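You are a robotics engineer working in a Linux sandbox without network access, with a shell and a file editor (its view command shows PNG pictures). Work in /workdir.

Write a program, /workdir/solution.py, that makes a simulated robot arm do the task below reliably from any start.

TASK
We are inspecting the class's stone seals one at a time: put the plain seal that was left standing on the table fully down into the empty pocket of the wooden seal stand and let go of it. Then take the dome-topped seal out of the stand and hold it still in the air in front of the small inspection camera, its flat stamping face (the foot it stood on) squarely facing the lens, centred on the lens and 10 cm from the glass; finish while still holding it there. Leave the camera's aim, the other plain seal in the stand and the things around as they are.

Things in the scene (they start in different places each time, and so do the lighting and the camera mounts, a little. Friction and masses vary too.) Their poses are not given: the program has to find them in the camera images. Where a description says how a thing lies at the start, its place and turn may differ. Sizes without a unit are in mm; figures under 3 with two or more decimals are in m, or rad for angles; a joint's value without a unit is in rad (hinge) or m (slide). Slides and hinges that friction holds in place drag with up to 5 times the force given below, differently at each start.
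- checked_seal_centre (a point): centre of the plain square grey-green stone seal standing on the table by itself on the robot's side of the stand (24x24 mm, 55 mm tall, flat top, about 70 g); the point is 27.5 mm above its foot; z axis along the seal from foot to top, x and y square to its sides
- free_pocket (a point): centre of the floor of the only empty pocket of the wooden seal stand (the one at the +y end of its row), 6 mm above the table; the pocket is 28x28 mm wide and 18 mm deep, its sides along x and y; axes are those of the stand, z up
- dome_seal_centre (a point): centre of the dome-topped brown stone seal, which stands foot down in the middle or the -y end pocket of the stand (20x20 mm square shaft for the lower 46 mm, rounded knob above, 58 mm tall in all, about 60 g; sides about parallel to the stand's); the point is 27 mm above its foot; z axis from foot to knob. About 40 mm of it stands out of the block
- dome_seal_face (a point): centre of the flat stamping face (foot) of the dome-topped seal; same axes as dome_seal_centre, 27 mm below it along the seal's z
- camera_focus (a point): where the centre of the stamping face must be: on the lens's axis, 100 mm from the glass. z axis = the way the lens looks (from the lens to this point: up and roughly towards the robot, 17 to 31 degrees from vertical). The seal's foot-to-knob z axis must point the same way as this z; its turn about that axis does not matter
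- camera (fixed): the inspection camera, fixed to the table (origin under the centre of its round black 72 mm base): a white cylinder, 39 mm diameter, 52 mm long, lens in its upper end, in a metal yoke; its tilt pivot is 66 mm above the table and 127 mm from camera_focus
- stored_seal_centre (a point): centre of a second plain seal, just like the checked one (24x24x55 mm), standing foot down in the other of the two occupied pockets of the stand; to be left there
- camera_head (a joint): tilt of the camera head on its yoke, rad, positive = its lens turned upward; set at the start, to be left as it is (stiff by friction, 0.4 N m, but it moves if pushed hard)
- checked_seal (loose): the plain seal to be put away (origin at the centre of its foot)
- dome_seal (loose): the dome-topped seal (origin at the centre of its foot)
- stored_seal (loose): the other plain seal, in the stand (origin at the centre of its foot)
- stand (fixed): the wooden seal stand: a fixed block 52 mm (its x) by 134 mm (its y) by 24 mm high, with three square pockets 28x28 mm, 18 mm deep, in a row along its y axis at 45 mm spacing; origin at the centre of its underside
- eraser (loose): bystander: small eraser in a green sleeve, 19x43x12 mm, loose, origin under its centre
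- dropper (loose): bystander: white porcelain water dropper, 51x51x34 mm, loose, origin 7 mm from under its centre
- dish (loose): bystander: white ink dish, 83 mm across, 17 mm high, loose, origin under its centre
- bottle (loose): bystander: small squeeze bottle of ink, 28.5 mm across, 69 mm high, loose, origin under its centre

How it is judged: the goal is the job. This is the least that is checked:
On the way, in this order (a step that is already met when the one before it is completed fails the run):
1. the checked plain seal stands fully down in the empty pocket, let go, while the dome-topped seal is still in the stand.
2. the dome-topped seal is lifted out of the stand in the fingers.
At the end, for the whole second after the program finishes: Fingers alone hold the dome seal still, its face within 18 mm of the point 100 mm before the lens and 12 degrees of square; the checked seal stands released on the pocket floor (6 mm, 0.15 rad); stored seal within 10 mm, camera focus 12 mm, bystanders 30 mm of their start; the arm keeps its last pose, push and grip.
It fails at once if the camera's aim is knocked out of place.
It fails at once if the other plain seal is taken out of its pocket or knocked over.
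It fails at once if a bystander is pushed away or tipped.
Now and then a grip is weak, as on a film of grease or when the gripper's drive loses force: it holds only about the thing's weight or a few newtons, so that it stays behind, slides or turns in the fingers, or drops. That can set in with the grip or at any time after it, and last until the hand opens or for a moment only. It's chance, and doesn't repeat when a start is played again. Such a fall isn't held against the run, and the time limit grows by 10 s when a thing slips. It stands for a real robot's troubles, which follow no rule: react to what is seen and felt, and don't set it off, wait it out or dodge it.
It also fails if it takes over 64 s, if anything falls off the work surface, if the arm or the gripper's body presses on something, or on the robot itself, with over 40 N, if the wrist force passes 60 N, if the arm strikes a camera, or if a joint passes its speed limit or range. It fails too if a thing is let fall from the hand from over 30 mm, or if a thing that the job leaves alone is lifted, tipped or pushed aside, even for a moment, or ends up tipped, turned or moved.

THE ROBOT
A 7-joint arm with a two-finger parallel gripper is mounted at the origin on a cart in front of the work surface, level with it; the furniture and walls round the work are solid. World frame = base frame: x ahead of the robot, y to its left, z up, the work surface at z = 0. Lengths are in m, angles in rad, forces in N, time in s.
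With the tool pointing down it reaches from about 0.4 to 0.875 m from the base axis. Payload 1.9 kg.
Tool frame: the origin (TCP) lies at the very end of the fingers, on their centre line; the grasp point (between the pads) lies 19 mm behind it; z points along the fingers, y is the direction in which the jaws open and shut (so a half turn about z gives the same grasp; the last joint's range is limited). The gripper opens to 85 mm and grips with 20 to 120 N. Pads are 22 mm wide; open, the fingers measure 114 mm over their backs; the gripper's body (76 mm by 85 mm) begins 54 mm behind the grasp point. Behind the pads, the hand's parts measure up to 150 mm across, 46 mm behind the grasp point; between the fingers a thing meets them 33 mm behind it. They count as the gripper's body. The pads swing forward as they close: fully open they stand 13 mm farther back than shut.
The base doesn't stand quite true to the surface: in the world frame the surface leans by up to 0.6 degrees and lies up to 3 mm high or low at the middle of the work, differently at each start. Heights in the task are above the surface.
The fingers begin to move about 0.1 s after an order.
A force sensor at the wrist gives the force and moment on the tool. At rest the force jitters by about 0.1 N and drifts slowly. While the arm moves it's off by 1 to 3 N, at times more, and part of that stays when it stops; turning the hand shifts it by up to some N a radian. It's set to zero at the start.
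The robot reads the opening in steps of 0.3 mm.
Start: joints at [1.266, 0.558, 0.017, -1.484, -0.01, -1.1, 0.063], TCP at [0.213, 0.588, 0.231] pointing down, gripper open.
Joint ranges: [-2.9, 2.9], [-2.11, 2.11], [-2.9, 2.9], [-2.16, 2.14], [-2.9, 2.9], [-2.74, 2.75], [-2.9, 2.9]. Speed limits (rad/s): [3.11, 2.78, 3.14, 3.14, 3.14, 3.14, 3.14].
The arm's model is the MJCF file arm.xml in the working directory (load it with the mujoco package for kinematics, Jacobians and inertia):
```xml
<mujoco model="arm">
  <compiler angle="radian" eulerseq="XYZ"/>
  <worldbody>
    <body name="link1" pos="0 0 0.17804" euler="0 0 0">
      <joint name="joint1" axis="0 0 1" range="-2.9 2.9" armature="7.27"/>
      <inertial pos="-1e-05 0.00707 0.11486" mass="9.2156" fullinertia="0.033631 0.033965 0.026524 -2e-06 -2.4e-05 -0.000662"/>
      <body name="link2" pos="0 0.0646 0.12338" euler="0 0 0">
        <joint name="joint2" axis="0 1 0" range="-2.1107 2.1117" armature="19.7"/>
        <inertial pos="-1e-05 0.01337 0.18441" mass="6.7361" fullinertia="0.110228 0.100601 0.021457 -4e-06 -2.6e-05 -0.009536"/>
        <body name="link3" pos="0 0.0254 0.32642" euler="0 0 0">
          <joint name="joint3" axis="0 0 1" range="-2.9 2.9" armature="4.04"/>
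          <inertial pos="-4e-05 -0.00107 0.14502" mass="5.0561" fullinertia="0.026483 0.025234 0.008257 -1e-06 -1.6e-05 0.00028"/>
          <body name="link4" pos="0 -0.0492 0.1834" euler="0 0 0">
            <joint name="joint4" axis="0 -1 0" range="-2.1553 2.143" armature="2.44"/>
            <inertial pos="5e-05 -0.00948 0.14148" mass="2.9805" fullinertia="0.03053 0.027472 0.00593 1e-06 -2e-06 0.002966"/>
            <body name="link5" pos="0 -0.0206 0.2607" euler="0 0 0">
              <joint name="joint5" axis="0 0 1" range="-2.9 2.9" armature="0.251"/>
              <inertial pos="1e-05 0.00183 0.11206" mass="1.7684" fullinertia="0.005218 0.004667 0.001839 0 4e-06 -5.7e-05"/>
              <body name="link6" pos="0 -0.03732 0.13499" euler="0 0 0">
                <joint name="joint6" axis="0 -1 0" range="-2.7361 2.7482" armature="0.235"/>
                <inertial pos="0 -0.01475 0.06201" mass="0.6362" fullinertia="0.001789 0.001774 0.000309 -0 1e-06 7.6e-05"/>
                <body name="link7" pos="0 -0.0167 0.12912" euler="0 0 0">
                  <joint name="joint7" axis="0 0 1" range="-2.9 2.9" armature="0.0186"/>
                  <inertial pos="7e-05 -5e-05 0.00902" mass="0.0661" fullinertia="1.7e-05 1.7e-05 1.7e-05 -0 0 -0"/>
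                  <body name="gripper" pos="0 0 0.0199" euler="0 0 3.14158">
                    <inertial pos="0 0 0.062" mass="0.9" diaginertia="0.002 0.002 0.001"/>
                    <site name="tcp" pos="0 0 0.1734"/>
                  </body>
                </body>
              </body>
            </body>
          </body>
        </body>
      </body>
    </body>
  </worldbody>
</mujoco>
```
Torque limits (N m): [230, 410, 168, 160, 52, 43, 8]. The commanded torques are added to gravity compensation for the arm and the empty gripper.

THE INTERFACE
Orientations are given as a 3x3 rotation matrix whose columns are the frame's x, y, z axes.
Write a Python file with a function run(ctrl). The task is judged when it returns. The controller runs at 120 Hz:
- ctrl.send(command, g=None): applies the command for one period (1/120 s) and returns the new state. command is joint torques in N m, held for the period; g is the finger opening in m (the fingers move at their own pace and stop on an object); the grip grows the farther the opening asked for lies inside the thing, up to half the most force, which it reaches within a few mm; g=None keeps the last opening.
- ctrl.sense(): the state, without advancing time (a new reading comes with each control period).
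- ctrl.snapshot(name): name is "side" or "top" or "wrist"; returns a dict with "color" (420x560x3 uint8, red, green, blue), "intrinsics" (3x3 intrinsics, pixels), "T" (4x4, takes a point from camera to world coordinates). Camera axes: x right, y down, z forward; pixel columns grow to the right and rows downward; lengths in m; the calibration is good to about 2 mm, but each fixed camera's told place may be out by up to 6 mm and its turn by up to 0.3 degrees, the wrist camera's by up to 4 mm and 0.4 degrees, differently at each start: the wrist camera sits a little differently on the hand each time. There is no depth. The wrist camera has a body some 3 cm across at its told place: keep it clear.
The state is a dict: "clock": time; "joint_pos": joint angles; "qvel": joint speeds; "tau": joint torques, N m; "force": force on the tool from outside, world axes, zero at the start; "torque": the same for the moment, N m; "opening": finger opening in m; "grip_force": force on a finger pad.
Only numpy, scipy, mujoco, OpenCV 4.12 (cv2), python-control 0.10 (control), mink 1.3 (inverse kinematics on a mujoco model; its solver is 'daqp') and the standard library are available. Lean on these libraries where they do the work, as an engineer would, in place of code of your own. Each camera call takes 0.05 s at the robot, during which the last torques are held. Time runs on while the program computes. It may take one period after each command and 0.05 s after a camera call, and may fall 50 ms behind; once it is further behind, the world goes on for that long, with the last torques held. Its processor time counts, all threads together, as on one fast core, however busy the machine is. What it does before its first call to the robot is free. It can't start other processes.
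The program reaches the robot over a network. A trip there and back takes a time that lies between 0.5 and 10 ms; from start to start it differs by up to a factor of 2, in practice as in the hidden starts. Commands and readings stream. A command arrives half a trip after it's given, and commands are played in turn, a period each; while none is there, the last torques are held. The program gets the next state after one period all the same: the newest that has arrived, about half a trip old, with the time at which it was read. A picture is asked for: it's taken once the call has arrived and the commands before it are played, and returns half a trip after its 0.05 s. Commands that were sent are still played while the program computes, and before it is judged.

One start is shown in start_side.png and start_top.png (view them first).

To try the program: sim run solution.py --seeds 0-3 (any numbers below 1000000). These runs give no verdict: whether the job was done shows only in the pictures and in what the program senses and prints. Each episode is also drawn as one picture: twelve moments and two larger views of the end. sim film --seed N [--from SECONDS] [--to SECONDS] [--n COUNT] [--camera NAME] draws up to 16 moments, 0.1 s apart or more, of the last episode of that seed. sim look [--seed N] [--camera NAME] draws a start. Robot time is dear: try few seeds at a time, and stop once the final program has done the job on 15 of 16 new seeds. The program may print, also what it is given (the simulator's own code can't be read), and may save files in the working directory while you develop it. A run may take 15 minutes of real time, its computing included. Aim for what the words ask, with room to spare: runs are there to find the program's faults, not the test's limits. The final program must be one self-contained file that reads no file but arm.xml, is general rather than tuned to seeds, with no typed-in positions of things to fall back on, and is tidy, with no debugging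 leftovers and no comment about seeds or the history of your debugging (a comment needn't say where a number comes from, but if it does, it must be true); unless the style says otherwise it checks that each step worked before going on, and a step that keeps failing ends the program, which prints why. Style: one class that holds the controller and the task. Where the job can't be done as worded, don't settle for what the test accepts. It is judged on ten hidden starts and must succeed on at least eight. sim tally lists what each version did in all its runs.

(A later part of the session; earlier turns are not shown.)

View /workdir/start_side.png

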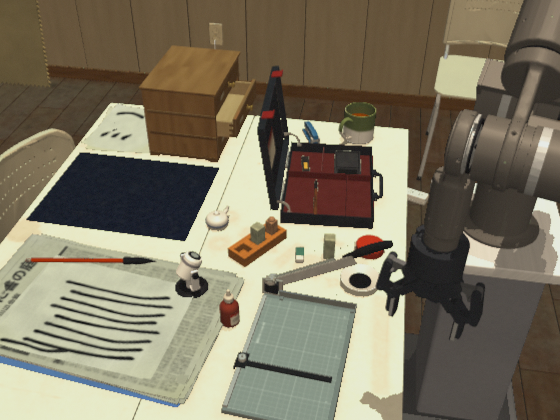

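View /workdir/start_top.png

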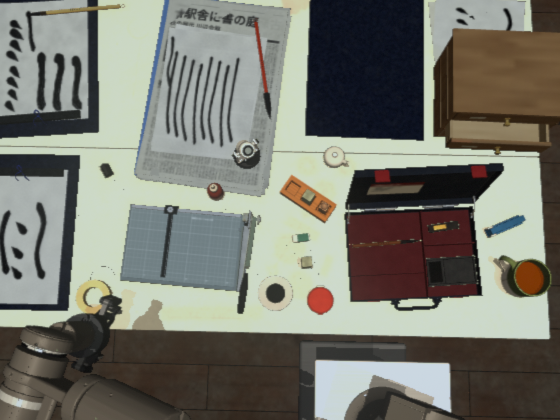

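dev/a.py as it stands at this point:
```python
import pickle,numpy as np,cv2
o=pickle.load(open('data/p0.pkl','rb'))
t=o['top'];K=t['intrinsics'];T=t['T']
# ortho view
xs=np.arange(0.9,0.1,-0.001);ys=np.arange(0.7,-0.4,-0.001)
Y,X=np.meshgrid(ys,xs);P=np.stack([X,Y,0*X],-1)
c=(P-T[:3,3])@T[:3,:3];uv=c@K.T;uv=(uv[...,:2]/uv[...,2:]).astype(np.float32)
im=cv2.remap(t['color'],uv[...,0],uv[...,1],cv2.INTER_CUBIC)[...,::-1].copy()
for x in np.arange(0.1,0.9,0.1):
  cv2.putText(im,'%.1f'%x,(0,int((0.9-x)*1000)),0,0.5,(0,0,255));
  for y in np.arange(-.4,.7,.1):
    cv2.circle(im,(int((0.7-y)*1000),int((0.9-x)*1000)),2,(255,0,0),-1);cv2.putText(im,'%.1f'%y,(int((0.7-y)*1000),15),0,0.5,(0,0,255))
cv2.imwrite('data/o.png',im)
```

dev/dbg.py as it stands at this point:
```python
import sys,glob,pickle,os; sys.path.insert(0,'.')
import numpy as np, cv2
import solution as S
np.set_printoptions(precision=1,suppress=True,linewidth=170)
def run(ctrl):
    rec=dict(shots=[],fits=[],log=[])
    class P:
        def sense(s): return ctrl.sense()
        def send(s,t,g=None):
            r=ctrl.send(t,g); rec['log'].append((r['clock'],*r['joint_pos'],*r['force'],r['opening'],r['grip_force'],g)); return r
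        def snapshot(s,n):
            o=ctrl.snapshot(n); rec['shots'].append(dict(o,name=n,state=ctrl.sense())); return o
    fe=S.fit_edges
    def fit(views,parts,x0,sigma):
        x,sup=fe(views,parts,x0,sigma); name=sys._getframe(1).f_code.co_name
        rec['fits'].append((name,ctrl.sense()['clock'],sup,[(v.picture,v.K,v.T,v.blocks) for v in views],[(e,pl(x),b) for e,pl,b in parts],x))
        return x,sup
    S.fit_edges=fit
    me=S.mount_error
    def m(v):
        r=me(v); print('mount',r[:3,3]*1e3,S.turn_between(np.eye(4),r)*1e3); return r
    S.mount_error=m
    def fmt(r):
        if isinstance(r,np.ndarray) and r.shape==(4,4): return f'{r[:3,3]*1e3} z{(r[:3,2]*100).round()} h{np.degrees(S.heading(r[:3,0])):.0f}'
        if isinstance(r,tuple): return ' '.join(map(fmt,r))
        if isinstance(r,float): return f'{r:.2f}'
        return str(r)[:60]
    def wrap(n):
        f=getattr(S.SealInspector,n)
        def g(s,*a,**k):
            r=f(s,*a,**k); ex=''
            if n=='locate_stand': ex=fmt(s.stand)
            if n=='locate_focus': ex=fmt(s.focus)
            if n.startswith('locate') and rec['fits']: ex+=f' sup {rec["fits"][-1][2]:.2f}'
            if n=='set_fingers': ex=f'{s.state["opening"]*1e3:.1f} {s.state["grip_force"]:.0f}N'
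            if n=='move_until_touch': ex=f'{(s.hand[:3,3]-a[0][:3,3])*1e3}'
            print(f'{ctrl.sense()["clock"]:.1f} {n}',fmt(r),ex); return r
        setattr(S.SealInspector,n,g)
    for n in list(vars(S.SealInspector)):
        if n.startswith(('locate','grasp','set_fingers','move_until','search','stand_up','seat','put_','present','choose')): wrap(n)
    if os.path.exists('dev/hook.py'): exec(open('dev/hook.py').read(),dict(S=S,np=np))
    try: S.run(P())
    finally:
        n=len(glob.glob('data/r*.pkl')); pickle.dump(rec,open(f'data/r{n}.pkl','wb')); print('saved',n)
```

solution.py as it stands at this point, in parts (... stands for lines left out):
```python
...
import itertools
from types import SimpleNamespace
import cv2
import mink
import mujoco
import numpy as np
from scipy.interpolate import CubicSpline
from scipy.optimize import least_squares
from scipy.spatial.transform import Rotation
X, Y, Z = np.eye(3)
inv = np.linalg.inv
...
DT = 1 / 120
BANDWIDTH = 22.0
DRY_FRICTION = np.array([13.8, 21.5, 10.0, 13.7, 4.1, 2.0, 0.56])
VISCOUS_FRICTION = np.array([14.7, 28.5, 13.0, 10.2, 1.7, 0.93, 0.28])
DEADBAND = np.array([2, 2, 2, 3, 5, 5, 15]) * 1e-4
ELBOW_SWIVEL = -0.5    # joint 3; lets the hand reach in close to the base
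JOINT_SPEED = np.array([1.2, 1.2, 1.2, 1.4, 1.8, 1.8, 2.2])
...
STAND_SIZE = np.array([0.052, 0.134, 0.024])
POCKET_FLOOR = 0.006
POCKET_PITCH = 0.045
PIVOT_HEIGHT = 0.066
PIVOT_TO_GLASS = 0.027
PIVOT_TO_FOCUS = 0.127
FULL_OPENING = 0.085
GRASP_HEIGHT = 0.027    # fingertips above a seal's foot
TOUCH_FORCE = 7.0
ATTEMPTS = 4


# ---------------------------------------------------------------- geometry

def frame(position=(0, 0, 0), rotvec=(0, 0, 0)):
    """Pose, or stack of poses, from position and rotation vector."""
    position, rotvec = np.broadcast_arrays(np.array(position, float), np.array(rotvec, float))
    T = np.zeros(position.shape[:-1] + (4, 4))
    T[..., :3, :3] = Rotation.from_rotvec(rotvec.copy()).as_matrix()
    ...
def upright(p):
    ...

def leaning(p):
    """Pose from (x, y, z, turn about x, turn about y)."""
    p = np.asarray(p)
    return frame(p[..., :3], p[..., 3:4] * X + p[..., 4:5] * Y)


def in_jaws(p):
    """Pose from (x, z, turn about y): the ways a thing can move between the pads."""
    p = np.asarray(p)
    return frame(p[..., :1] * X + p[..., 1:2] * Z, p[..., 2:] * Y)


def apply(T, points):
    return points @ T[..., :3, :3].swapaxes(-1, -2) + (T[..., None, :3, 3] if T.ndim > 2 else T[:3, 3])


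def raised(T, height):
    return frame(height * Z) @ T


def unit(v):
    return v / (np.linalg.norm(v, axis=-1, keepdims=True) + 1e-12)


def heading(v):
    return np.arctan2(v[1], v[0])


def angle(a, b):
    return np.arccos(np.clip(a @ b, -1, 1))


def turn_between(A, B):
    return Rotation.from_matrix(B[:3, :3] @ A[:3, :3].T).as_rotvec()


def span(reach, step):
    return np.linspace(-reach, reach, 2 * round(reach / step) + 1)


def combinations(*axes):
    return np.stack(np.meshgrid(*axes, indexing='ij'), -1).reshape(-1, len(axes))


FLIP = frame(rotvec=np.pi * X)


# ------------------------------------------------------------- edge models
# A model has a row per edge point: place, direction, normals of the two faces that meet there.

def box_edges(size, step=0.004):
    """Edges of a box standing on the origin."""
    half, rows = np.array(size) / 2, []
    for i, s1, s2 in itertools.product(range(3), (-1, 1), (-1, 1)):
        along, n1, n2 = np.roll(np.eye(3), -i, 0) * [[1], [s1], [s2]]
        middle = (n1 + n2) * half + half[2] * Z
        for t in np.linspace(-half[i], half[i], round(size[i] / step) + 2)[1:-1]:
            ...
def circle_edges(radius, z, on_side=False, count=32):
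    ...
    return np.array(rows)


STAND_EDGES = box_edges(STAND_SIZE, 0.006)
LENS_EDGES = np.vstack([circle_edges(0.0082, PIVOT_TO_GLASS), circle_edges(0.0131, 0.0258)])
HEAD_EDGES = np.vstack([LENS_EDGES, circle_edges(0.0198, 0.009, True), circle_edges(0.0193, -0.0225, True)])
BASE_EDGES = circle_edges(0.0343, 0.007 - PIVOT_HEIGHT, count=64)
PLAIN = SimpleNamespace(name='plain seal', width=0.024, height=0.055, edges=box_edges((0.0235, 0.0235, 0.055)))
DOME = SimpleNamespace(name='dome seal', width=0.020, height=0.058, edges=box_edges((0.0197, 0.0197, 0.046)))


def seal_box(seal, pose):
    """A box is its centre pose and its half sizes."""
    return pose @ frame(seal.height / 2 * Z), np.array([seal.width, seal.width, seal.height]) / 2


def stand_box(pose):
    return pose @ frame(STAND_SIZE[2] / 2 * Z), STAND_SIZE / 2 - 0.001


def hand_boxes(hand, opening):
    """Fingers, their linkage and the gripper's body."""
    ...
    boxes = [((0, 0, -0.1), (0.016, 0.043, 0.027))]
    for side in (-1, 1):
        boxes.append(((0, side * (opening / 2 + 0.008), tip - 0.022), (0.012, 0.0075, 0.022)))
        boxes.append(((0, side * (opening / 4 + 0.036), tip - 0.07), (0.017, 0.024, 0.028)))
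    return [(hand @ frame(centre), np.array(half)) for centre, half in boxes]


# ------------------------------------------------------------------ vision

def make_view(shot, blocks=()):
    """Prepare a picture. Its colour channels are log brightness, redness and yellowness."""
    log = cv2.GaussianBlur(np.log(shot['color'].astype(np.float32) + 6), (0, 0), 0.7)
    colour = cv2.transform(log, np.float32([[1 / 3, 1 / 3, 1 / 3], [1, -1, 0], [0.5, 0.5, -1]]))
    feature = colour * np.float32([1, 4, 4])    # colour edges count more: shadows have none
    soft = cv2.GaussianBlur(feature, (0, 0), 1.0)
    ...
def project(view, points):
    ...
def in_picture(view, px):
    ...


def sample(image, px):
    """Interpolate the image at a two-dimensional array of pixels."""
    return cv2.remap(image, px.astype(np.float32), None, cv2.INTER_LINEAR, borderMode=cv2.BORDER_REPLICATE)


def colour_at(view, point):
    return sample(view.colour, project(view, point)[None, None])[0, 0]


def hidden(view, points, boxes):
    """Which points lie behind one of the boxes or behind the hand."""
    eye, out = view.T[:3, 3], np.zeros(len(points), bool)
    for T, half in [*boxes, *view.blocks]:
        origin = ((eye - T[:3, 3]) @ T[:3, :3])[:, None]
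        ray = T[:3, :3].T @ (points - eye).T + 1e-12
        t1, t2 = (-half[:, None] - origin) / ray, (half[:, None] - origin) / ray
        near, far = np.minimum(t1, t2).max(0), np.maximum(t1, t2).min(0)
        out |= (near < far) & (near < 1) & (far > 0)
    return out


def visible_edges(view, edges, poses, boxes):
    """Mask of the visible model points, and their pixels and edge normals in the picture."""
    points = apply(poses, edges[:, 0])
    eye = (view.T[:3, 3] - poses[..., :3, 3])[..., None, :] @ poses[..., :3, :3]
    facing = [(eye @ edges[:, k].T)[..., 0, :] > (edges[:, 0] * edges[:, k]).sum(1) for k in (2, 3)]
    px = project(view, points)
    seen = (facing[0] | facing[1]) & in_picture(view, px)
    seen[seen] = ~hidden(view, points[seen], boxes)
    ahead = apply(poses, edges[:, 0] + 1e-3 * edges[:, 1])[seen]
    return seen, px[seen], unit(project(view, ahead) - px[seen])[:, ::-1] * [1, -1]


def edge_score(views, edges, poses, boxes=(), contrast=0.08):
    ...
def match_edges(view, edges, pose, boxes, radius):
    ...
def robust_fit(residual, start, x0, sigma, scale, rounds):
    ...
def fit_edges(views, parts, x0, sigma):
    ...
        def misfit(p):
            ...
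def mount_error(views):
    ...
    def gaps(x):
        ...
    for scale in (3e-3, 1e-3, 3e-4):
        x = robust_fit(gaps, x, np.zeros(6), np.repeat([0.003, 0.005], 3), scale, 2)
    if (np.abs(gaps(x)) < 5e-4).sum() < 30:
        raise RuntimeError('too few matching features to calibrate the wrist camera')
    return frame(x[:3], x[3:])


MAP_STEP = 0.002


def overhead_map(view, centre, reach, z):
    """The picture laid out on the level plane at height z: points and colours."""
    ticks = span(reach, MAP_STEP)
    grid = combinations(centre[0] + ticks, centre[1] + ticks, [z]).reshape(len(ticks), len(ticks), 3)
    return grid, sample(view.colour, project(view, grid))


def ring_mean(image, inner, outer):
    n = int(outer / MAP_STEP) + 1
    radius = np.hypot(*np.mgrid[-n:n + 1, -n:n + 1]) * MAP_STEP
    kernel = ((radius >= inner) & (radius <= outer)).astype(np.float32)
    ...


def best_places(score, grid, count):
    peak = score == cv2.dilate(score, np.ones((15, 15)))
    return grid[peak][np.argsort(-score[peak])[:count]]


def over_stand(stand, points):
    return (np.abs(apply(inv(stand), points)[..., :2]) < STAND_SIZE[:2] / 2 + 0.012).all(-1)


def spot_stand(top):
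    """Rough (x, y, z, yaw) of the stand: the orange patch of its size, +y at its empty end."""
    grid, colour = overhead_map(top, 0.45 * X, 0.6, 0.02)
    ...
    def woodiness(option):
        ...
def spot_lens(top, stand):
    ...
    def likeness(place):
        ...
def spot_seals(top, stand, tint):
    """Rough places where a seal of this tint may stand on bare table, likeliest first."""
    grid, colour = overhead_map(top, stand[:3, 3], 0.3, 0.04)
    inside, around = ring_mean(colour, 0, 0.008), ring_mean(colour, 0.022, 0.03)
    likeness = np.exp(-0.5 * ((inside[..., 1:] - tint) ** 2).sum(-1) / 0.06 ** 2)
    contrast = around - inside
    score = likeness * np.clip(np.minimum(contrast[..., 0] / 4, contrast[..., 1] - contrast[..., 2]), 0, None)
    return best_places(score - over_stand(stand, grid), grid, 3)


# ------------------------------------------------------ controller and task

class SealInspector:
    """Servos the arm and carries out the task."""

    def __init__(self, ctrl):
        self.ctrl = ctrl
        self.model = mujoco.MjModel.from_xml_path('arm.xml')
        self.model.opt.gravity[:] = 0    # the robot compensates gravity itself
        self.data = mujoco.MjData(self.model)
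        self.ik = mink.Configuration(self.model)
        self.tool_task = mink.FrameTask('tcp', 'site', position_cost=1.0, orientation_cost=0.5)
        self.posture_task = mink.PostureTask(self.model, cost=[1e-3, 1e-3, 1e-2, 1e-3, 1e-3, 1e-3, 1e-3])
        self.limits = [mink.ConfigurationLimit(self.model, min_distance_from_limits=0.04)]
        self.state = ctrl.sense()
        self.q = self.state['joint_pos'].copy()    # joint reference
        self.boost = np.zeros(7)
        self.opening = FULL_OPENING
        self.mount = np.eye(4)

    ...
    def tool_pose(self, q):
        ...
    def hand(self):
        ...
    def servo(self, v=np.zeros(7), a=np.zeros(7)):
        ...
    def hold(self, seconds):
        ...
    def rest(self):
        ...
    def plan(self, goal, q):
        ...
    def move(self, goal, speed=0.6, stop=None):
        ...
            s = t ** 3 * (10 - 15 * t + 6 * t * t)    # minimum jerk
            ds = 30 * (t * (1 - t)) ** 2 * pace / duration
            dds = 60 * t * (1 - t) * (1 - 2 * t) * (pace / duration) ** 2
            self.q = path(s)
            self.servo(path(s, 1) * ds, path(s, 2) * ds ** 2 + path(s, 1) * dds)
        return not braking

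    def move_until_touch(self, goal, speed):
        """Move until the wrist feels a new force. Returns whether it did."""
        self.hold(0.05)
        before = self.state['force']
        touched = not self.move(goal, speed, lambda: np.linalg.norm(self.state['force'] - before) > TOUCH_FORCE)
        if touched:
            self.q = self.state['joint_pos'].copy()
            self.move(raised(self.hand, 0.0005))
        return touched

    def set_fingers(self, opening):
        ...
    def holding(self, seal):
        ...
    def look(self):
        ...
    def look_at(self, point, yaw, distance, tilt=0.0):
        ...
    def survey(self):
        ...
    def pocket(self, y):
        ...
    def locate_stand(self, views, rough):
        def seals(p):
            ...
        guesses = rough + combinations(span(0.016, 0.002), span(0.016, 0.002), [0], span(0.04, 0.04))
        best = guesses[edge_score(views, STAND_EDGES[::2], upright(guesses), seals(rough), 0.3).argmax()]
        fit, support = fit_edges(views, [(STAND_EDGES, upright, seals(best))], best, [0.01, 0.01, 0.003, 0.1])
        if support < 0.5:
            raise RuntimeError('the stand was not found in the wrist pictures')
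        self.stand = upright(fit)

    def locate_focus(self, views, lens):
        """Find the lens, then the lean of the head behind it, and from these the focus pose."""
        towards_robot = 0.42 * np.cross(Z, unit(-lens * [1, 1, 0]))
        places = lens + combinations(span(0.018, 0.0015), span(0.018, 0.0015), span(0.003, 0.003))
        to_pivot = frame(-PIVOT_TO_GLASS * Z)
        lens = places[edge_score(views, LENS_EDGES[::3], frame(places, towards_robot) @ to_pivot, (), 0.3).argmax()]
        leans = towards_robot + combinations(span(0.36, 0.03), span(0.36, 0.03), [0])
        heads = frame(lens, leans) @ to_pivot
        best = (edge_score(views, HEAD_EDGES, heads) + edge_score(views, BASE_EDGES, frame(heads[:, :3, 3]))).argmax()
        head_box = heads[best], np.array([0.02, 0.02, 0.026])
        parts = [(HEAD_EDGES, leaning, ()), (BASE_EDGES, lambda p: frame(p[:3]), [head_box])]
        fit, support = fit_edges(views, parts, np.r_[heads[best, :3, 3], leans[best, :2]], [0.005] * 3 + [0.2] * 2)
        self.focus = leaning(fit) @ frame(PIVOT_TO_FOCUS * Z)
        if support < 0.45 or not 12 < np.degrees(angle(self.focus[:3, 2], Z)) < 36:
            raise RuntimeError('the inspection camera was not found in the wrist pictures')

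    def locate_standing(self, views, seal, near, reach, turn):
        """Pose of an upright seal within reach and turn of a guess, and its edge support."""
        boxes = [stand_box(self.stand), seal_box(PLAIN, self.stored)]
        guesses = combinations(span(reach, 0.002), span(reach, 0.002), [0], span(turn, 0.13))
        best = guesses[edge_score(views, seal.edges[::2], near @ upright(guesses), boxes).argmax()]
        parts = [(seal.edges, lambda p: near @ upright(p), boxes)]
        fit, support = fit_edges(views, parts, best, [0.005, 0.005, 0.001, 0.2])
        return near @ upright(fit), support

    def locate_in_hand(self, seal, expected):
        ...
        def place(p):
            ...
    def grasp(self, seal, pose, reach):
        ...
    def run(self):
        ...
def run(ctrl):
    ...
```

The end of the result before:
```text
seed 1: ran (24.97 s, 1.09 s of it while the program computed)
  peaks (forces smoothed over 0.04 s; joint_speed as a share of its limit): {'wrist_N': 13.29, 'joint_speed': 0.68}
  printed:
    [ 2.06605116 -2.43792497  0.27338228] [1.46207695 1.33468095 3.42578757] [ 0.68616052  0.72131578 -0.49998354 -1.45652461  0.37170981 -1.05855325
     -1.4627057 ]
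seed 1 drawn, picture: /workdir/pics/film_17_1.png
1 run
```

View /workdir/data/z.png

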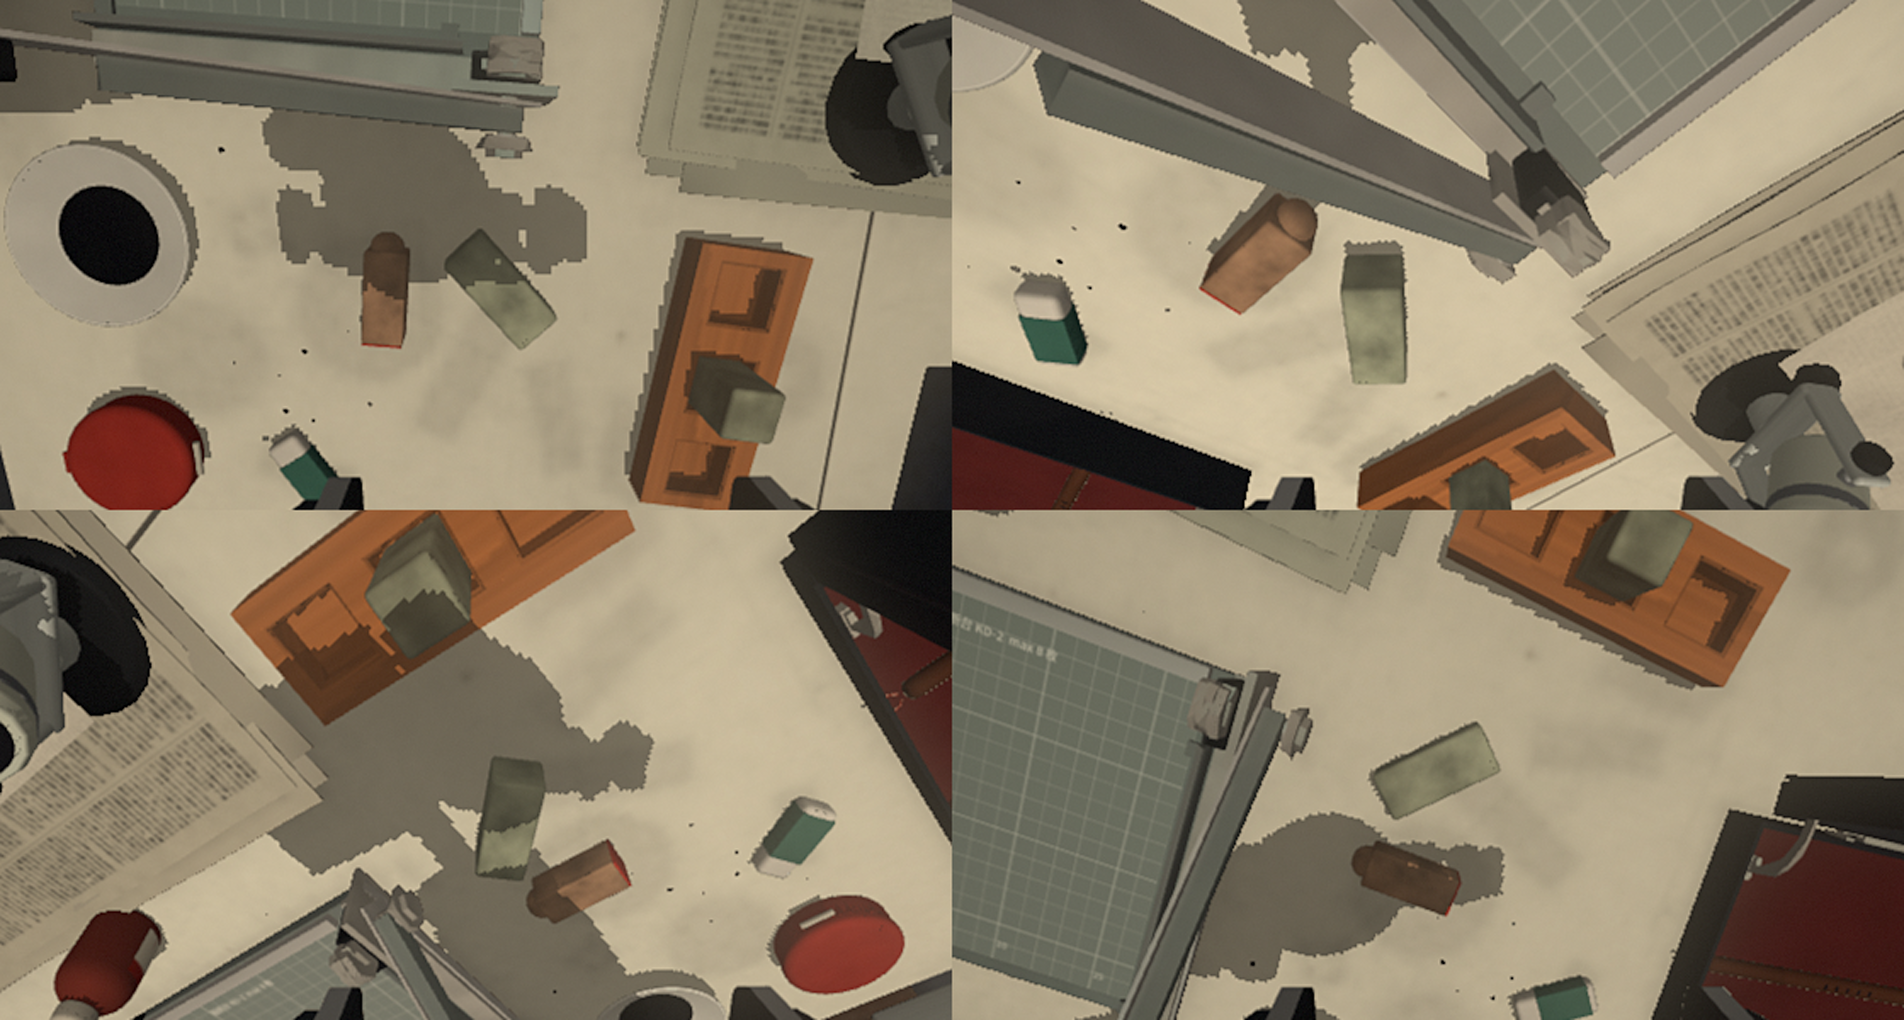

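```bash
cd /workdir; python - <<'E'
s=open('solution.py').read()
def rep(a,b):
    global s
    assert a in s,a
    s=s.replace(a,b)
rep("""TOUCH_FORCE = 7.0
ATTEMPTS = 4
""","""HOVER = 0.075    # the hand's distance from a grasp when it takes its close look
CARRY_HEIGHT = 0.045    # the plain seal's foot above the table: fingertips pass over the other seals
TOUCH_FORCE = 7.0
ATTEMPTS = 4
""")
rep("""def in_jaws(p):""","""def resting(seal, p):
    \"\"\"Pose from (x, y of the centre, height of the support, heading, elevation of the seal's axis).\"\"\"
    elevation = p[..., 4:]
    lift = (seal.height * np.abs(np.sin(elevation)) + seal.width * np.abs(np.cos(elevation))) / 2
    centre = frame(p[..., :3] + lift * Z, p[..., 3:4] * Z)
    return centre @ frame(rotvec=(np.pi / 2 - elevation) * Y) @ frame(-seal.height / 2 * Z)


def in_jaws(p):""")
rep("""def unit(v):""","""def spun(T, turn):
    return T @ frame(rotvec=np.multiply.outer(turn, Z))


def unit(v):""")
rep("""def turn_between(A, B):
    return Rotation.from_matrix(B[:3, :3] @ A[:3, :3].T).as_rotvec()
""","""def turn_between(A, B):
    return Rotation.from_matrix(B[..., :3, :3] @ A[..., :3, :3].swapaxes(-1, -2)).as_rotvec()
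""")
rep("""PLAIN = SimpleNamespace(name='plain seal', width=0.024, height=0.055, edges=box_edges((0.0235, 0.0235, 0.055)))
DOME = SimpleNamespace(name='dome seal', width=0.020, height=0.058, edges=box_edges((0.0197, 0.0197, 0.046)))
""","""KNOB_EDGES = np.array([[0.05 * Z + 0.008 * (np.sin(a) * Y + np.cos(a) * Z), np.cos(a) * Y - np.sin(a) * Z, X, -X]
                       for a in span(1.4, 0.2)])    # the knob's outline when the seal lies on its side
PLAIN = SimpleNamespace(name='plain seal', width=0.024, height=0.055, edges=box_edges((0.0235, 0.0235, 0.055)))
DOME = SimpleNamespace(name='dome seal', width=0.020, height=0.058, edges=box_edges((0.0197, 0.0197, 0.046)))
""")
rep("""# ------------------------------------------------------------------ vision
""","""def hand_points(opening):
    \"\"\"Points spread through the hand, the wrist camera and the wrist, in the tool frame.\"\"\"
    boxes = hand_boxes(np.eye(4), opening) + [(frame((0.075, -0.019, -0.143)), np.full(3, 0.018))]
    boxes += [(frame(z * Z), np.array([0.04, 0.043, 0.035])) for z in (-0.108, -0.19, -0.27)]
    return np.vstack([apply(T, half * combinations(*[(-1, 0, 1)] * 3)) for T, half in boxes])


# ------------------------------------------------------------------ vision
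""")
rep("""def colour_at(view, point):
    return sample(view.colour, project(view, point)[None, None])[0, 0]


""","")
rep("""def visible_edges(""","""def tint_at(views, points):
    \"\"\"Typical redness and yellowness of some points.\"\"\"
    seen = [sample(view.colour, project(view, points)[None])[0] for view in views]
    return np.median(np.vstack(seen), axis=0)[1:]


def tint_score(views, points, tint):
    \"\"\"How well each point of a two-dimensional array has this tint in the views that show it, from 0 to 1.\"\"\"
    total = count = 0
    for view in views:
        px = project(view, points)
        seen = in_picture(view, px) & ~hidden(view, points.reshape(-1, 3), ()).reshape(points.shape[:-1])
        difference = sample(view.colour, px)[..., 1:] - tint
        spread = 0.05 + 0.15 * abs(tint[0])
        total, count = total + seen * np.exp(-0.5 * (difference ** 2).sum(-1) / spread ** 2), count + seen
    return total / np.maximum(count, 1)


def visible_edges(""")
rep("""MAP_STEP = 0.002


def overhead_map(view, centre, reach, z):
    \"\"\"The picture laid out on the level plane at height z: points and colours.\"\"\"
    ticks = span(reach, MAP_STEP)
    grid = combinations(centre[0] + ticks, centre[1] + ticks, [z]).reshape(len(ticks), len(ticks), 3)
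""","""def level_grid(centre, reach, z, step=MAP_STEP):
    ticks = span(reach, step)
    return combinations(centre[0] + ticks, centre[1] + ticks, [z]).reshape(len(ticks), len(ticks), 3)


def overhead_map(view, centre, reach, z):
    \"\"\"The picture laid out on the level plane at height z: points and colours.\"\"\"
    grid = level_grid(centre, reach, z)
""")
rep("ATTEMPTS = 4\n","ATTEMPTS = 4\nMAP_STEP = 0.002\nCLUTTER_STEP = 0.005\n")
rep("    return best_places(score - over_stand(stand, grid), grid, 3)\n","""    return best_places(score - over_stand(stand, grid), grid, 3)


def clutter_heights(views, grid):
    \"\"\"How high things may stand on a level grid: space is free where a camera sees bare table through it.\"\"\"
    levels = np.arange(0.006, 0.28, 0.012)
    heights = np.full(grid.shape[:2], levels[-1])
    for view in views:
        px = project(view, grid[40:-40, 40:-40])
        colours = sample(view.colour, px)[in_picture(view, px)]
        table = np.median(colours[colours[:, 0] >= np.percentile(colours[:, 0], 65)], axis=0)
        bare = cv2.inRange(cv2.blur(view.colour, (3, 3)) - table, (-0.25, -0.035, -0.05), (0.4, 0.12, 0.2))
        bare = cv2.erode(bare, np.ones((3, 3)))
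        for z in levels:
            px = project(view, grid + z * Z)
            free = in_picture(view, px) & (sample(bare, px) == 255)
            heights[free] = np.minimum(heights[free], z - levels[0])
    return heights
""")
rep("""def over_stand(stand, points):
    return (np.abs(apply(inv(stand), points)[..., :2]) < STAND_SIZE[:2] / 2 + 0.012).all(-1)""","""def over_stand(stand, points, margin=0.012):
    return (np.abs(apply(inv(stand), points)[..., :2]) < STAND_SIZE[:2] / 2 + margin).all(-1)""")
rep("""        self.mount = np.eye(4)
""","""        self.mount = np.eye(4)    # correction to the wrist camera's told pose
        self.stand = self.focus = None
        self.in_stand = []    # (seal, pose) of the seals that are to stay where they are
        self.viewpoints = []    # tool poses of the survey pictures
        self.views = []    # pictures that show the wanted seal where it now is
        self.tints = {}
        self.grid = self.clutter = None
""")
a=s.index("    def move_until_touch"); 
s=s[:a]+'''    def move_gently(self, goal, speed, seal=None):
        """Move, but stop if the wrist feels a touch or the seal leaves the fingers. Returns whether it arrived."""
        self.hold(0.05)
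        before = self.state['force']

        def trouble():
            return np.linalg.norm(self.state['force'] - before) > TOUCH_FORCE or (seal and not self.holding(seal))

        if self.move(goal, speed, trouble):
            return True
        self.q = self.state['joint_pos'].copy()
        self.move(raised(self.hand, 0.0005))
        return False

    def set_fingers(self, opening):
        """Order an opening and wait until the fingers have stopped."""
        self.opening = opening
        self.hold(0.15)
        for _ in range(20):
            before = self.state['opening']
            self.hold(0.07)
            if abs(self.state['opening'] - before) < 4e-4:
                break

    def holding(self, seal):
        return abs(self.state['opening'] - seal.width) < 0.004

    # ---- keeping clear

    def obstacle_heights(self):
        """The clutter map with the known things drawn in, widened by a margin."""
        heights = self.clutter.copy()
        pivot = apply(self.focus, -PIVOT_TO_FOCUS * Z)
        heights[np.linalg.norm((self.grid - pivot)[..., :2], axis=-1) < 0.04] = PIVOT_HEIGHT + 0.04
        heights[over_stand(self.stand, self.grid, 0)] = STAND_SIZE[2]
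        for seal, pose in self.in_stand:
            heights[(np.abs(apply(inv(pose), self.grid)[..., :2]) < 0.014).all(-1)] = POCKET_FLOOR + seal.height
        return cv2.dilate(heights, np.ones((3, 3))) + self.stand[2, 3]

    def choose(self, routes, penalty, opening, purpose):
        """Index of the route, a row of tool poses, that the arm can follow and that keeps clearest."""
        heights, points = self.obstacle_heights(), hand_points(opening)

        def intrusion(poses):
            world = apply(poses, points)
            cells = np.rint((world - self.grid[0, 0])[..., :2] / CLUTTER_STEP).astype(int).clip(0, len(heights) - 1)
            return np.clip(heights[cells[..., 0], cells[..., 1]] - world[..., 2], 0, 0.01).sum(-1)

        cost, totals = intrusion(routes).sum(1) + penalty, {}
        for index in np.argsort(cost)[:60]:
            knots = self.q[None]
            for goal in routes[index]:
                leg = self.plan(goal, knots[-1])
                if leg is None:
                    break
                knots = np.vstack([knots, leg])
            else:
                on_the_way = intrusion(np.array([self.tool_pose(q) for q in knots])).max()
                totals[index] = cost[index] + on_the_way + 0.005 * np.abs(np.diff(knots, axis=0)).max(1).sum()
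            if len(totals) == 4:
                break
        if not totals:
            raise RuntimeError(f'the arm has no way to {purpose}')
        return min(totals, key=totals.get)

    # ---- seeing

    def look(self, viewpoint=None):
        """Take a wrist picture, from here or from a given tool pose."""
        if viewpoint is not None:
            self.move(viewpoint)
        self.rest()
        shot = self.ctrl.snapshot('wrist')
        self.state = self.ctrl.sense()
        view = make_view(shot, hand_boxes(self.hand, self.state['opening']))
        view.T = view.T @ self.mount
        return view

    def pocket(self, y):
        """Pose of a seal in a pocket, turned so that the jaws grip it across the stand."""
        return spun(self.stand @ frame((0, y, POCKET_FLOOR)), np.pi / 2)

    def hiding_boxes(self):
        return [stand_box(self.stand)] + [seal_box(*placed) for placed in self.in_stand]

    def survey(self):
        """Find the stand and the inspection camera's focus. Returns the poses of the plain and the dome seal."""
        top, side = (make_view(self.ctrl.snapshot(name)) for name in ('top', 'side'))
        rough = spot_stand(top)
        stand = upright(rough)
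        tints = {y: tint_at([top], apply(stand, np.array([[0, y, 0.055]]))) for y in (0, -POCKET_PITCH)}
        stored_y, dome_y = sorted(tints, key=lambda y: tints[y][0])
        places = spot_seals(top, stand, tints[stored_y])
        lens, pocket = spot_lens(top, stand), apply(stand, POCKET_PITCH * Y)

        self.viewpoints = [viewpoint(lens - 0.03 * Z, 1.57, 0.15, tilt=0.3),
                           viewpoint(lens - 0.03 * Z, 0.2, 0.14),
                           viewpoint((lens + pocket) / 2, 1.2, 0.2),
                           viewpoint(pocket, 0.2, 0.19),
                           viewpoint((rough[:3] + pocket + places[0] * [1, 1, 0]) / 3, 1.57, 0.19)]
        views = [self.look(pose) for pose in self.viewpoints]
        self.mount = mount_error(views)
        for view in views:
            view.T = view.T @ self.mount
        self.views = views[2:]

        self.locate_stand(rough)
        self.locate_focus(views[:3], lens)
        self.in_stand = [(PLAIN, self.pocket(stored_y))]
        dome = self.locate_upright(self.views, DOME, self.pocket(dome_y), 0.004, 0.26)
        if dome is None:
            raise RuntimeError('the dome seal was not found in the stand')
        self.in_stand.append((DOME, dome))
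        self.tints = {seal.name: tint_at(self.views, apply(pose, core_points(seal)[-2:]))
                      for seal, pose in self.in_stand}
        for place in (places - rough[:3]) * [1, 1, 0] + self.stand[:3, 3]:
            plain = self.locate_upright(self.views, PLAIN, frame(place), 0.016, np.pi / 4)
            if plain is not None:
                break
        else:
            raise RuntimeError('the plain seal was not found on the table')

        self.grid = level_grid(self.stand[:3, 3], 0.35, 0, CLUTTER_STEP)
        self.clutter = clutter_heights([top, side, *views], self.grid)
        self.clutter[over_stand(self.stand, self.grid)] = 0
        self.clutter[np.linalg.norm(self.grid - plain[:3, 3], axis=-1) < 0.03] = 0
        return plain, dome

    def locate_stand(self, rough):
        def seals(p):
            return [(upright(p) @ frame((0, -POCKET_PITCH / 2, 0.043)), np.array([0.014, 0.037, 0.02]))]

        guesses = rough + combinations(span(0.016, 0.002), span(0.016, 0.002), [0], span(0.04, 0.04))
        best = guesses[edge_score(self.views, STAND_EDGES[::2], upright(guesses), seals(rough), 0.3).argmax()]
        fit, support = fit_edges(self.views, [(STAND_EDGES, upright, seals(best))], best, [0.01, 0.01, 0.003, 0.1])
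        if support < 0.5:
            raise RuntimeError('the stand was not found in the wrist pictures')
        self.stand = upright(fit)

''' + s[s.index("    def locate_focus"):s.index("    def locate_standing")] + '''    def locate_upright(self, views, seal, near, reach, turn):
        """Pose of an upright seal within reach and turn of a guess, or None."""
        boxes = self.hiding_boxes()
        guesses = combinations(span(reach, 0.002), span(reach, 0.002), [0], span(turn, 0.13))
        best = guesses[edge_score(views, seal.edges[::2], near @ upright(guesses), boxes).argmax()]
        parts = [(seal.edges, lambda p: near @ upright(p), boxes)]
        fit, support = fit_edges(views, parts, best, [0.005, 0.005, 0.001, 0.2])
        pose = near @ upright(fit)
        return pose if support > 0.5 and self.has_colour(views, seal, pose) else None

    def locate_fallen(self, views, seal, near):
        """Pose of a seal in any attitude close to a guess, or None."""
        centre = near @ frame(seal.height / 2 * Z)

        def place(p):
            return centre @ frame(p[:3], p[3:]) @ frame(-seal.height / 2 * Z)

        fit, support = fit_edges(views, [(seal.edges, place, self.hiding_boxes())], np.zeros(6), [0.003] * 3 + [0.1] * 3)
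        return place(fit) if support > 0.5 and self.has_colour(views, seal, place(fit)) else None

    def has_colour(self, views, seal, pose):
        if not self.tints:
            return True
        return tint_score(views, apply(pose, core_points(seal))[None], self.tints[seal.name]).mean() > 0.3

    def locate_anywhere(self, seal):
        """Pose of a seal wherever and however it has come to rest in the latest pictures, or None."""
        tint, boxes, rng = self.tints[seal.name], self.hiding_boxes(), np.random.default_rng(0)
        edges = np.vstack([seal.edges[::2], KNOB_EDGES]) if seal is DOME else seal.edges[::2]
        grid = level_grid(self.stand[:3, 3], 0.3, 0)
        score = np.max([ring_mean(tint_score(self.views, grid + z * Z, tint), 0, 0.01) for z in (0.015, 0.04)], 0)
        for _, pose in self.in_stand:
            score[np.linalg.norm(grid - pose[:3, 3], axis=-1) < 0.022] = 0

        def merit(guesses):
            poses = resting(seal, guesses)
            return (edge_score(self.views, edges, poses, boxes)
                    * np.sqrt(tint_score(self.views, apply(poses, core_points(seal)), tint).mean(1)))

        results = []
        for place in best_places(score, grid, 3):
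            supports = [0, POCKET_FLOOR, STAND_SIZE[2]] if over_stand(self.stand, place) else [0]
            count = 3000
            guesses = np.c_[place[:2] + rng.normal(0, 0.007, (count, 2)),
                            self.stand[2, 3] + rng.choice(supports, count), rng.uniform(-np.pi, np.pi, count),
                            rng.choice([0, 0, 0, np.pi / 2, np.pi / 2, 1.1, 0.7, 0.35, -0.35, -0.7], count)]
            for spread in (1, 0.6, 0.3):
                best = guesses[np.argsort(-merit(guesses))[:25]]
                noise = rng.normal(0, spread * np.array([0.003, 0.003, 0.002, 0.12, 0.1]), (30, *best.shape))
                guesses = np.vstack([best, *(best + noise)])
            merits = merit(guesses)
            results.append((merits.max(), resting(seal, guesses[merits.argmax()])))
        return self.locate_fallen(self.views, seal, max(results, key=lambda result: result[0])[1])

    def locate_in_hand(self, seal, expected):
        """Pose of the held seal in the tool frame, or None if it isn't seen there."""
        view, middle = self.look(), frame(GRASP_HEIGHT * Z)
        if not self.holding(seal):
            return None
        hand, boxes = self.hand, self.hiding_boxes()

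        def place(p):
            return hand @ expected @ middle @ in_jaws(p) @ inv(middle)

        guesses = combinations(span(0.008, 0.002), np.arange(-0.028, 0.017, 0.002), span(0.4, 0.1))
        score = edge_score([view], seal.edges, place(guesses), boxes)
        best = guesses[(score - np.linalg.norm(guesses * [4, 2, 0.1], axis=1)).argmax()]
        fit, support = fit_edges([view], [(seal.edges, place, boxes)], best, [0.002, 0.002, 0.05])
        if support < 0.4:
            return None
        slipped = (np.abs(fit) > [0.002, 0.004, 0.06]).any()    # less than this is the measurement's own error
        return inv(hand) @ place(fit) if slipped else expected

    def search(self, seal, last_seen):
        """Find a lost seal from the survey's viewpoints."""
        self.move(raised(self.hand, max(0.16 - self.hand[2, 3], 0)))
        self.opening = FULL_OPENING
        viewpoints = sorted(self.viewpoints, key=lambda pose: np.linalg.norm((pose[:3, 3] - last_seen)[:2]))
        self.views = [self.look(viewpoints[0])]
        for pose in viewpoints[1:]:
            self.views.append(self.look(pose))
            found = self.locate_anywhere(seal)
            if found is not None:
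                break
        else:
            raise RuntimeError(f'the {seal.name} is lost')
        if seal is PLAIN:
            # Its ends look alike: the foot is the lower one or, as it topples over its foot, the nearer one.
            ends = found, found @ frame(seal.height * Z) @ FLIP
            if abs(found[2, 2]) > 0.6:
                return min(ends, key=lambda T: T[2, 3])
            return min(ends, key=lambda T: np.linalg.norm((T[:3, 3] - last_seen)[:2]))
        return found

    # ---- handling

    def grasp(self, seal, pose):
        """Choose a grip, take a close look and close on the seal. Returns its pose in the tool frame, or None."""
        standing = pose[2, 2] > 0.99
        pitches = (0, 0.2) if standing else (0, 0.7, -0.7, 0.9, -0.9, 1.1, -1.1)
        options = combinations(np.arange(4) * np.pi / 2, pitches)
        grips = frame(GRASP_HEIGHT * Z, options[:, 1:] * Y) @ FLIP
        hands = spun(pose, options[:, 0]) @ grips
        usable = (np.abs(hands[:, 2, 1]) < 0.4) & (hands[:, 2, 2] < -0.55)
        options, grips, hands = options[usable], grips[usable], hands[usable]
        back = frame(-HOVER * Z)
        best = self.choose(np.stack([hands @ back, hands], 1), 0.02 * np.abs(options[:, 1]),
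                           seal.width + 0.02, f'grasp the {seal.name}')

        self.opening = seal.width + 0.03
        views, pose = [self.look(hands[best] @ back), *self.views], spun(pose, options[best, 0])
        if standing:
            pose = self.locate_upright(views, seal, upright([*pose[:3, 3], heading(pose[:3, 0])]), 0.006, 0.13)
        else:
            pose = self.locate_fallen(views, seal, pose)
        if pose is None:
            return None
        hand = pose @ grips[best]
        hand = raised(hand, max(self.stand[2, 3] + 0.013 - hand[2, 3], 0))
        self.opening = seal.width + 0.02
        self.move(hand @ frame(-0.045 * Z))
        if not self.move_gently(hand, 0.06):
            return None
        self.set_fingers(seal.width - 0.01)
        held = inv(self.hand) @ pose
        held[1, 3] = 0    # the jaws centre it and square it
        return square_in_jaws(held) if self.holding(seal) else None

    def let_go(self, seal):
        """Open and draw back. A seal that is still held clear of its support is lowered first."""
        self.set_fingers(seal.width + 0.018)
        self.move(self.hand @ frame(-0.07 * Z))

    def set_down(self, seal, held, pose):
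        """Lower the held seal onto the support below a pose until it is felt."""
        if self.move_gently(raised(pose, 0.004) @ inv(held), 0.04, seal):
            self.move_gently(raised(pose, -0.004) @ inv(held), 0.01, seal)

    def stand_up(self, held):
        """Stand the plain seal, gripped at a slant, on a clear spot. Returns its pose there."""
        spots = combinations(np.arange(-0.16, -0.06, 0.03), span(0.06, 0.03), [0], np.arange(16) * np.pi / 8)
        poses = self.stand @ upright(spots)
        hands = poses @ inv(held)
        lifted = raised(self.hand, 0.08)
        routes = np.stack([np.broadcast_to(lifted, hands.shape), raised(hands, 0.08), hands], 1)
        turns = np.linalg.norm(turn_between(lifted, hands), axis=1)
        best = self.choose(routes, 0.02 * turns, PLAIN.width + 0.02, 'stand the plain seal up')
        if self.move_gently(lifted, 0.2, PLAIN) and self.move_gently(routes[best, 1], 0.2, PLAIN):
            held = self.locate_in_hand(PLAIN, held)
            if held is not None:
                self.set_down(PLAIN, held, poses[best])
                return poses[best]
        return None

    def insert(self, held):
        """Carry the plain seal low to the empty pocket and lower it in."""
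        pocket, start = self.pocket(POCKET_PITCH), self.hand @ held
        above = raised(pocket, CARRY_HEIGHT - POCKET_FLOOR)
        way = [upright([*start[:2, 3], above[2, 3], heading(start[:3, 0])]), above]
        local = apply(inv(self.stand), start[:3, 3])
        if local[1] < POCKET_PITCH - 0.01:    # go round the seals in the stand
            way.insert(1, above @ frame((-0.01, -np.sign(local[0]) * 0.042, 0)))
        for pose in way:
            if not self.move_gently(pose @ inv(held), 0.15, PLAIN):
                return
            held = self.locate_in_hand(PLAIN, held)
            if held is None:
                return
        rim = STAND_SIZE[2] - POCKET_FLOOR
        for shift in (0, 0.002, -0.002):    # the jaws don't centre the seal along the row
            target = pocket @ frame(shift * X)
            if not self.move_gently(raised(target, rim + 0.004) @ inv(held), 0.1, PLAIN):
                return
            if self.move_gently(raised(target, rim - 0.005) @ inv(held), 0.015, PLAIN):
                self.set_down(PLAIN, held, target)
                return
            self.move(raised(self.hand, 0.008))
            held = self.locate_in_hand(PLAIN, held)
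            if held is None:
                return

    def seated(self, pose):
        offset = apply(inv(self.pocket(POCKET_PITCH)), pose[:3, 3])
        return np.abs(offset).max() < 0.004 and pose[2, 2] > 0.995

    def put_away(self, pose):
        """Get the plain seal into the empty pocket."""
        for _ in range(ATTEMPTS + 1):
            held, stood = self.grasp(PLAIN, pose), None
            if held is not None and held[2, 2] < -0.95:
                self.insert(held)
            elif held is not None:
                stood = self.stand_up(held)
            last_seen = pose[:3, 3] if held is None else self.hand[:3, 3]
            self.let_go(PLAIN)
            if stood is not None:
                pose, self.views = stood, []
                continue
            pose = self.locate_upright([self.look()], PLAIN, self.pocket(POCKET_PITCH), 0.002, 0.13)
            if pose is None or not self.seated(pose):
                pose = self.search(PLAIN, last_seen)
            if self.seated(pose):
                return pose
        raise RuntimeError('the plain seal could not be put into the pocket')

    def show(self, held):
        """Bring the held dome seal to the focus. Returns whether it is seen to stay there."""
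        if not self.move_gently(raised(self.hand, 0.12 - (self.hand @ held)[2, 3]), 0.15, DOME):
            return False
        goals = spun(self.focus, np.arange(24) * np.pi / 12)
        hands = goals @ inv(held)
        penalty = 0.02 * np.linalg.norm(turn_between(self.hand, hands), axis=1)
        goal = goals[self.choose(hands[:, None], penalty, DOME.width, 'show the dome seal')]
        held = self.locate_in_hand(DOME, held)
        for _ in range(ATTEMPTS):
            if held is None or not self.move_gently(goal @ inv(held), 0.2, DOME):
                return False
            self.hold(0.3)
            seen = self.locate_in_hand(DOME, held)
            if seen is held:
                return True
            held = seen
        return False

    def present(self, pose):
        """Get the dome seal in front of the lens."""
        for _ in range(ATTEMPTS):
            held = self.grasp(DOME, pose)
            if held is not None and self.show(held):
                return
            last_seen = pose[:3, 3] if held is None else self.hand[:3, 3]
            self.let_go(DOME)
            pose = self.search(DOME, last_seen)
        raise RuntimeError('the dome seal could not be held in front of the lens')

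    def run(self):
        plain, dome = self.survey()
        survey_views = self.views
        plain = self.put_away(plain)
        self.in_stand[1] = PLAIN, plain    # the dome seal is to move now, the plain one to stay
        self.views = survey_views
        self.present(dome)
        self.hold(0.1)
        print('Done: the plain seal is in the pocket and the dome seal is held at the focus.')


def run(ctrl):
    try:
        SealInspector(ctrl).run()
    except RuntimeError as reason:
        print('Stopped:', reason)
'''
rep("""FLIP = frame(rotvec=np.pi * X)
""","""FLIP = frame(rotvec=np.pi * X)


def viewpoint(point, yaw, distance, tilt=0.0):
    \"\"\"Tool pose from which the wrist camera sees a point this far beyond the fingertips.\"\"\"
    return upright([*point, yaw]) @ frame(rotvec=tilt * Y) @ FLIP @ frame((-0.02, 0.019, -distance))
""")
rep("""        held = inv(self.hand) @ pose
        held[1, 3] = 0    # the jaws centre it and square it
        return square_in_jaws(held) if self.holding(seal) else None
""","""        return inv(hand) @ pose if self.holding(seal) else None
""")
rep("def stand_box(pose):","""def core_points(seal):
    return np.outer(np.linspace(0.2, 0.85, 5) * seal.height, Z)


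def stand_box(pose):""")
open('solution.py','w').write(s)
E
sed -i "s/'move_until','search'/'move_gently','search','insert','show'/; s/if n=='move_until_touch'/if n=='move_gently' and r: return r\n            if n=='move_gently'/; s/if n.startswith('locate') and rec\['fits'\]: ex+=.*/&\n            if n=='locate_in_hand' and rec['fits']: ex+=f' fit {rec[\"fits\"][-1][5]*1e3}'/" dev/dbg.py; sim run dev/dbg.py --seeds 7-8
```

```text
seed 7: ran (42.92 s, 4.63 s of it while the program computed)
  peaks (forces smoothed over 0.04 s; joint_speed as a share of its limit): {'wrist_N': 20.98, 'joint_speed': 0.68}
  printed:
    mount [ 0.8 -0.9  0.8] [ 3.4 -1.4  4.7]
    8.3 locate_stand None [543.9 225.3   0.3] z[  0.   0. 100.] h-13 sup 0.88
    8.4 locate_focus None [606.1 352.  186.8] z[-34. -17.  93.] h-2 sup 0.91
    8.4 locate_upright [544.1 224.3   5.6] z[  0.   0. 100.] h74  sup 0.88
    8.9 locate_upright [409.7 262.7  -0.8] z[  0.   0. 100.] h20  sup 0.92
    9.0 choose 2 
    9.8 locate_upright [410.2 262.8   0.2] z[  0.   0. 100.] h111  sup 0.91
    11.9 set_fingers None 23.2 60N
    11.9 grasp [ 0.  0. 27.] z[  -0.    0. -100.] h0 
    12.3 move_gently False [ -0.    0.2 -44. ]
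    12.3 insert None 
    12.6 set_fingers None 42.0 0N
    13.3 locate_upright None  sup 0.62
    16.3 locate_fallen [523.5 160.9   1.6] z[22. 36. 90.] h62  sup 0.67
    16.3 locate_anywhere [523.5 160.9   1.6] z[22. 36. 90.] h62  sup 0.67
    16.3 search [523.5 160.9   1.6] z[22. 36. 90.] h62 
    16.3 seated False 
    16.3 choose 0 
    17.3 locate_fallen [521.1 160.8   1. ] z[26. 36. 90.] h61  sup 0.72
    19.1 move_gently False [0.8 0.8 2.5]
    19.1 grasp None 
    19.3 set_fingers None 42.0 3N
    19.9 locate_upright None  sup 0.72
    23.0 locate_fallen [534.3 180.4  -5.5] z[ -7.  -6. 100.] h91  sup 0.72
    23.0 locate_anywhere [534.3 180.4  -5.5] z[ -7.  -6. 100.] h91  sup 0.72
    23.0 search [534.3 180.4  -5.5] z[ -7.  -6. 100.] h91 
    23.0 seated False 
    23.0 choose 0 
    24.7 locate_upright None  sup 0.34
    24.7 grasp None 
    25.0 set_fingers None 42.0 0N
    25.6 locate_upright None  sup 0.61
    28.2 locate_fallen [408.7 262.9  -0.6] z[  1.  -1. 100.] h110  sup 0.97
    28.2 locate_anywhere [408.7 262.9  -0.6] z[  1.  -1. 100.] h110  sup 0.97
    28.2 search [408.7 262.9  -0.6] z[  1.  -1. 100.] h110 
    28.2 seated False 
    28.2 choose 6 
    29.1 locate_upright [409.3 262.7  -0.8] z[  0.   0. 100.] h21  sup 0.95
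    30.5 move_gently False [ 0.4 -0.3 17.6]
    30.5 grasp None 
    30.7 set_fingers None 42.0 0N
    31.4 locate_upright None  sup 0.35
    34.8 locate_fallen [524.1 159.8   1.1] z[20. 37. 91.] h59  sup 0.67
    34.8 locate_anywhere [524.1 159.8   1.1] z[20. 37. 91.] h59  sup 0.67
    34.8 search [524.1 159.8   1.1] z[20. 37. 91.] h59 
    34.8 seated False 
    34.8 choose 0 
    35.7 locate_fallen [522.5 159.6   0.4] z[22. 37. 90.] h58  sup 0.78
    37.5 move_gently False [0.5 0.5 2. ]
    37.5 grasp None 
    37.7 set_fingers None 42.0 4N
    38.3 locate_upright None  sup 0.72
    41.5 locate_fallen [408.8 262.8  -0.5] z[  1.  -0. 100.] h110  sup 0.95
    41.5 locate_anywhere [408.8 262.8  -0.5] z[  1.  -0. 100.] h110  sup 0.95
    41.5 search [408.8 262.8  -0.5] z[  1.  -0. 100.] h110 
    41.5 seated False 
    Stopped: the plain seal could not be put into the pocket
    saved 8
seed 8: stopped at 27.07 s: the force at the wrist passed 60 N (27.07 s, 2.77 s of it while the program computed)
  peaks (forces smoothed over 0.04 s; joint_speed as a share of its limit): {'wrist_N': 60.18, 'joint_speed': 0.68}
  printed:
    mount [ 0.8 -1.6  0.3] [ 1.4 -1.6 -3.5]
    8.1 locate_stand None [450.8 232.1  -0.9] z[  0.   0. 100.] h-2 sup 0.91
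    8.2 locate_focus None [620.9 306.6 177.5] z[-38. -26.  89.] h-3 sup 0.91
    8.2 locate_upright [451.8 232.3   4.3] z[  0.   0. 100.] h88  sup 0.96
    8.6 locate_upright [355.4 255.   -1.6] z[  0.   0. 100.] h-5  sup 0.81
    8.8 choose 2 
    9.5 locate_upright [355.6 255.1  -1.1] z[  0.   0. 100.] h86  sup 0.84
    11.6 set_fingers None 23.2 60N
    11.6 grasp [ 0.  0. 27.] z[   0.    0. -100.] h0 
    12.0 move_gently False [  0.1   0.  -44.1]
    12.0 insert None 
    12.4 set_fingers None 42.0 0N
    13.0 locate_upright None  sup 0.24
    16.4 locate_fallen [451.  188.4  -3.4] z[ -5.  -6. 100.] h3  sup 0.64
    16.4 locate_anywhere [451.  188.4  -3.4] z[ -5.  -6. 100.] h3  sup 0.64
    16.4 search [451.  188.4  -3.4] z[ -5.  -6. 100.] h3 
    16.4 seated False 
    16.4 choose 2 
    17.2 locate_upright [450.5 183.   -3.4] z[  0.   0. 100.] h86  sup 0.55
    19.3 set_fingers None 23.5 63N
    19.3 grasp [ 0. -0. 27.] z[  -0.    0. -100.] h0 
    19.7 move_gently False [  0.1  -0.  -46.4]
    19.7 insert None 
    20.1 set_fingers None 42.0 0N
    20.7 locate_upright None  sup 0.80
    23.5 locate_fallen [449.4 181.9  -3.8] z[  6.   4. 100.] h-9  sup 0.67
    23.5 locate_anywhere [449.4 181.9  -3.8] z[  6.   4. 100.] h-9  sup 0.67
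    23.5 search [449.4 181.9  -3.8] z[  6.   4. 100.] h-9 
    23.5 seated False 
    23.5 choose 2 
    24.8 locate_upright [451.5 183.6  -3.8] z[  0.   0. 100.] h84  sup 0.57
    27.0 set_fingers None 23.8 74N
    27.0 grasp [ 0.  0. 27.] z[  -0.    0. -100.] h0 
    saved 7
seed 7 drawn, picture: /workdir/pics/film_19_7.png
seed 8 drawn, picture: /workdir/pics/film_19_8.png
2 run
```

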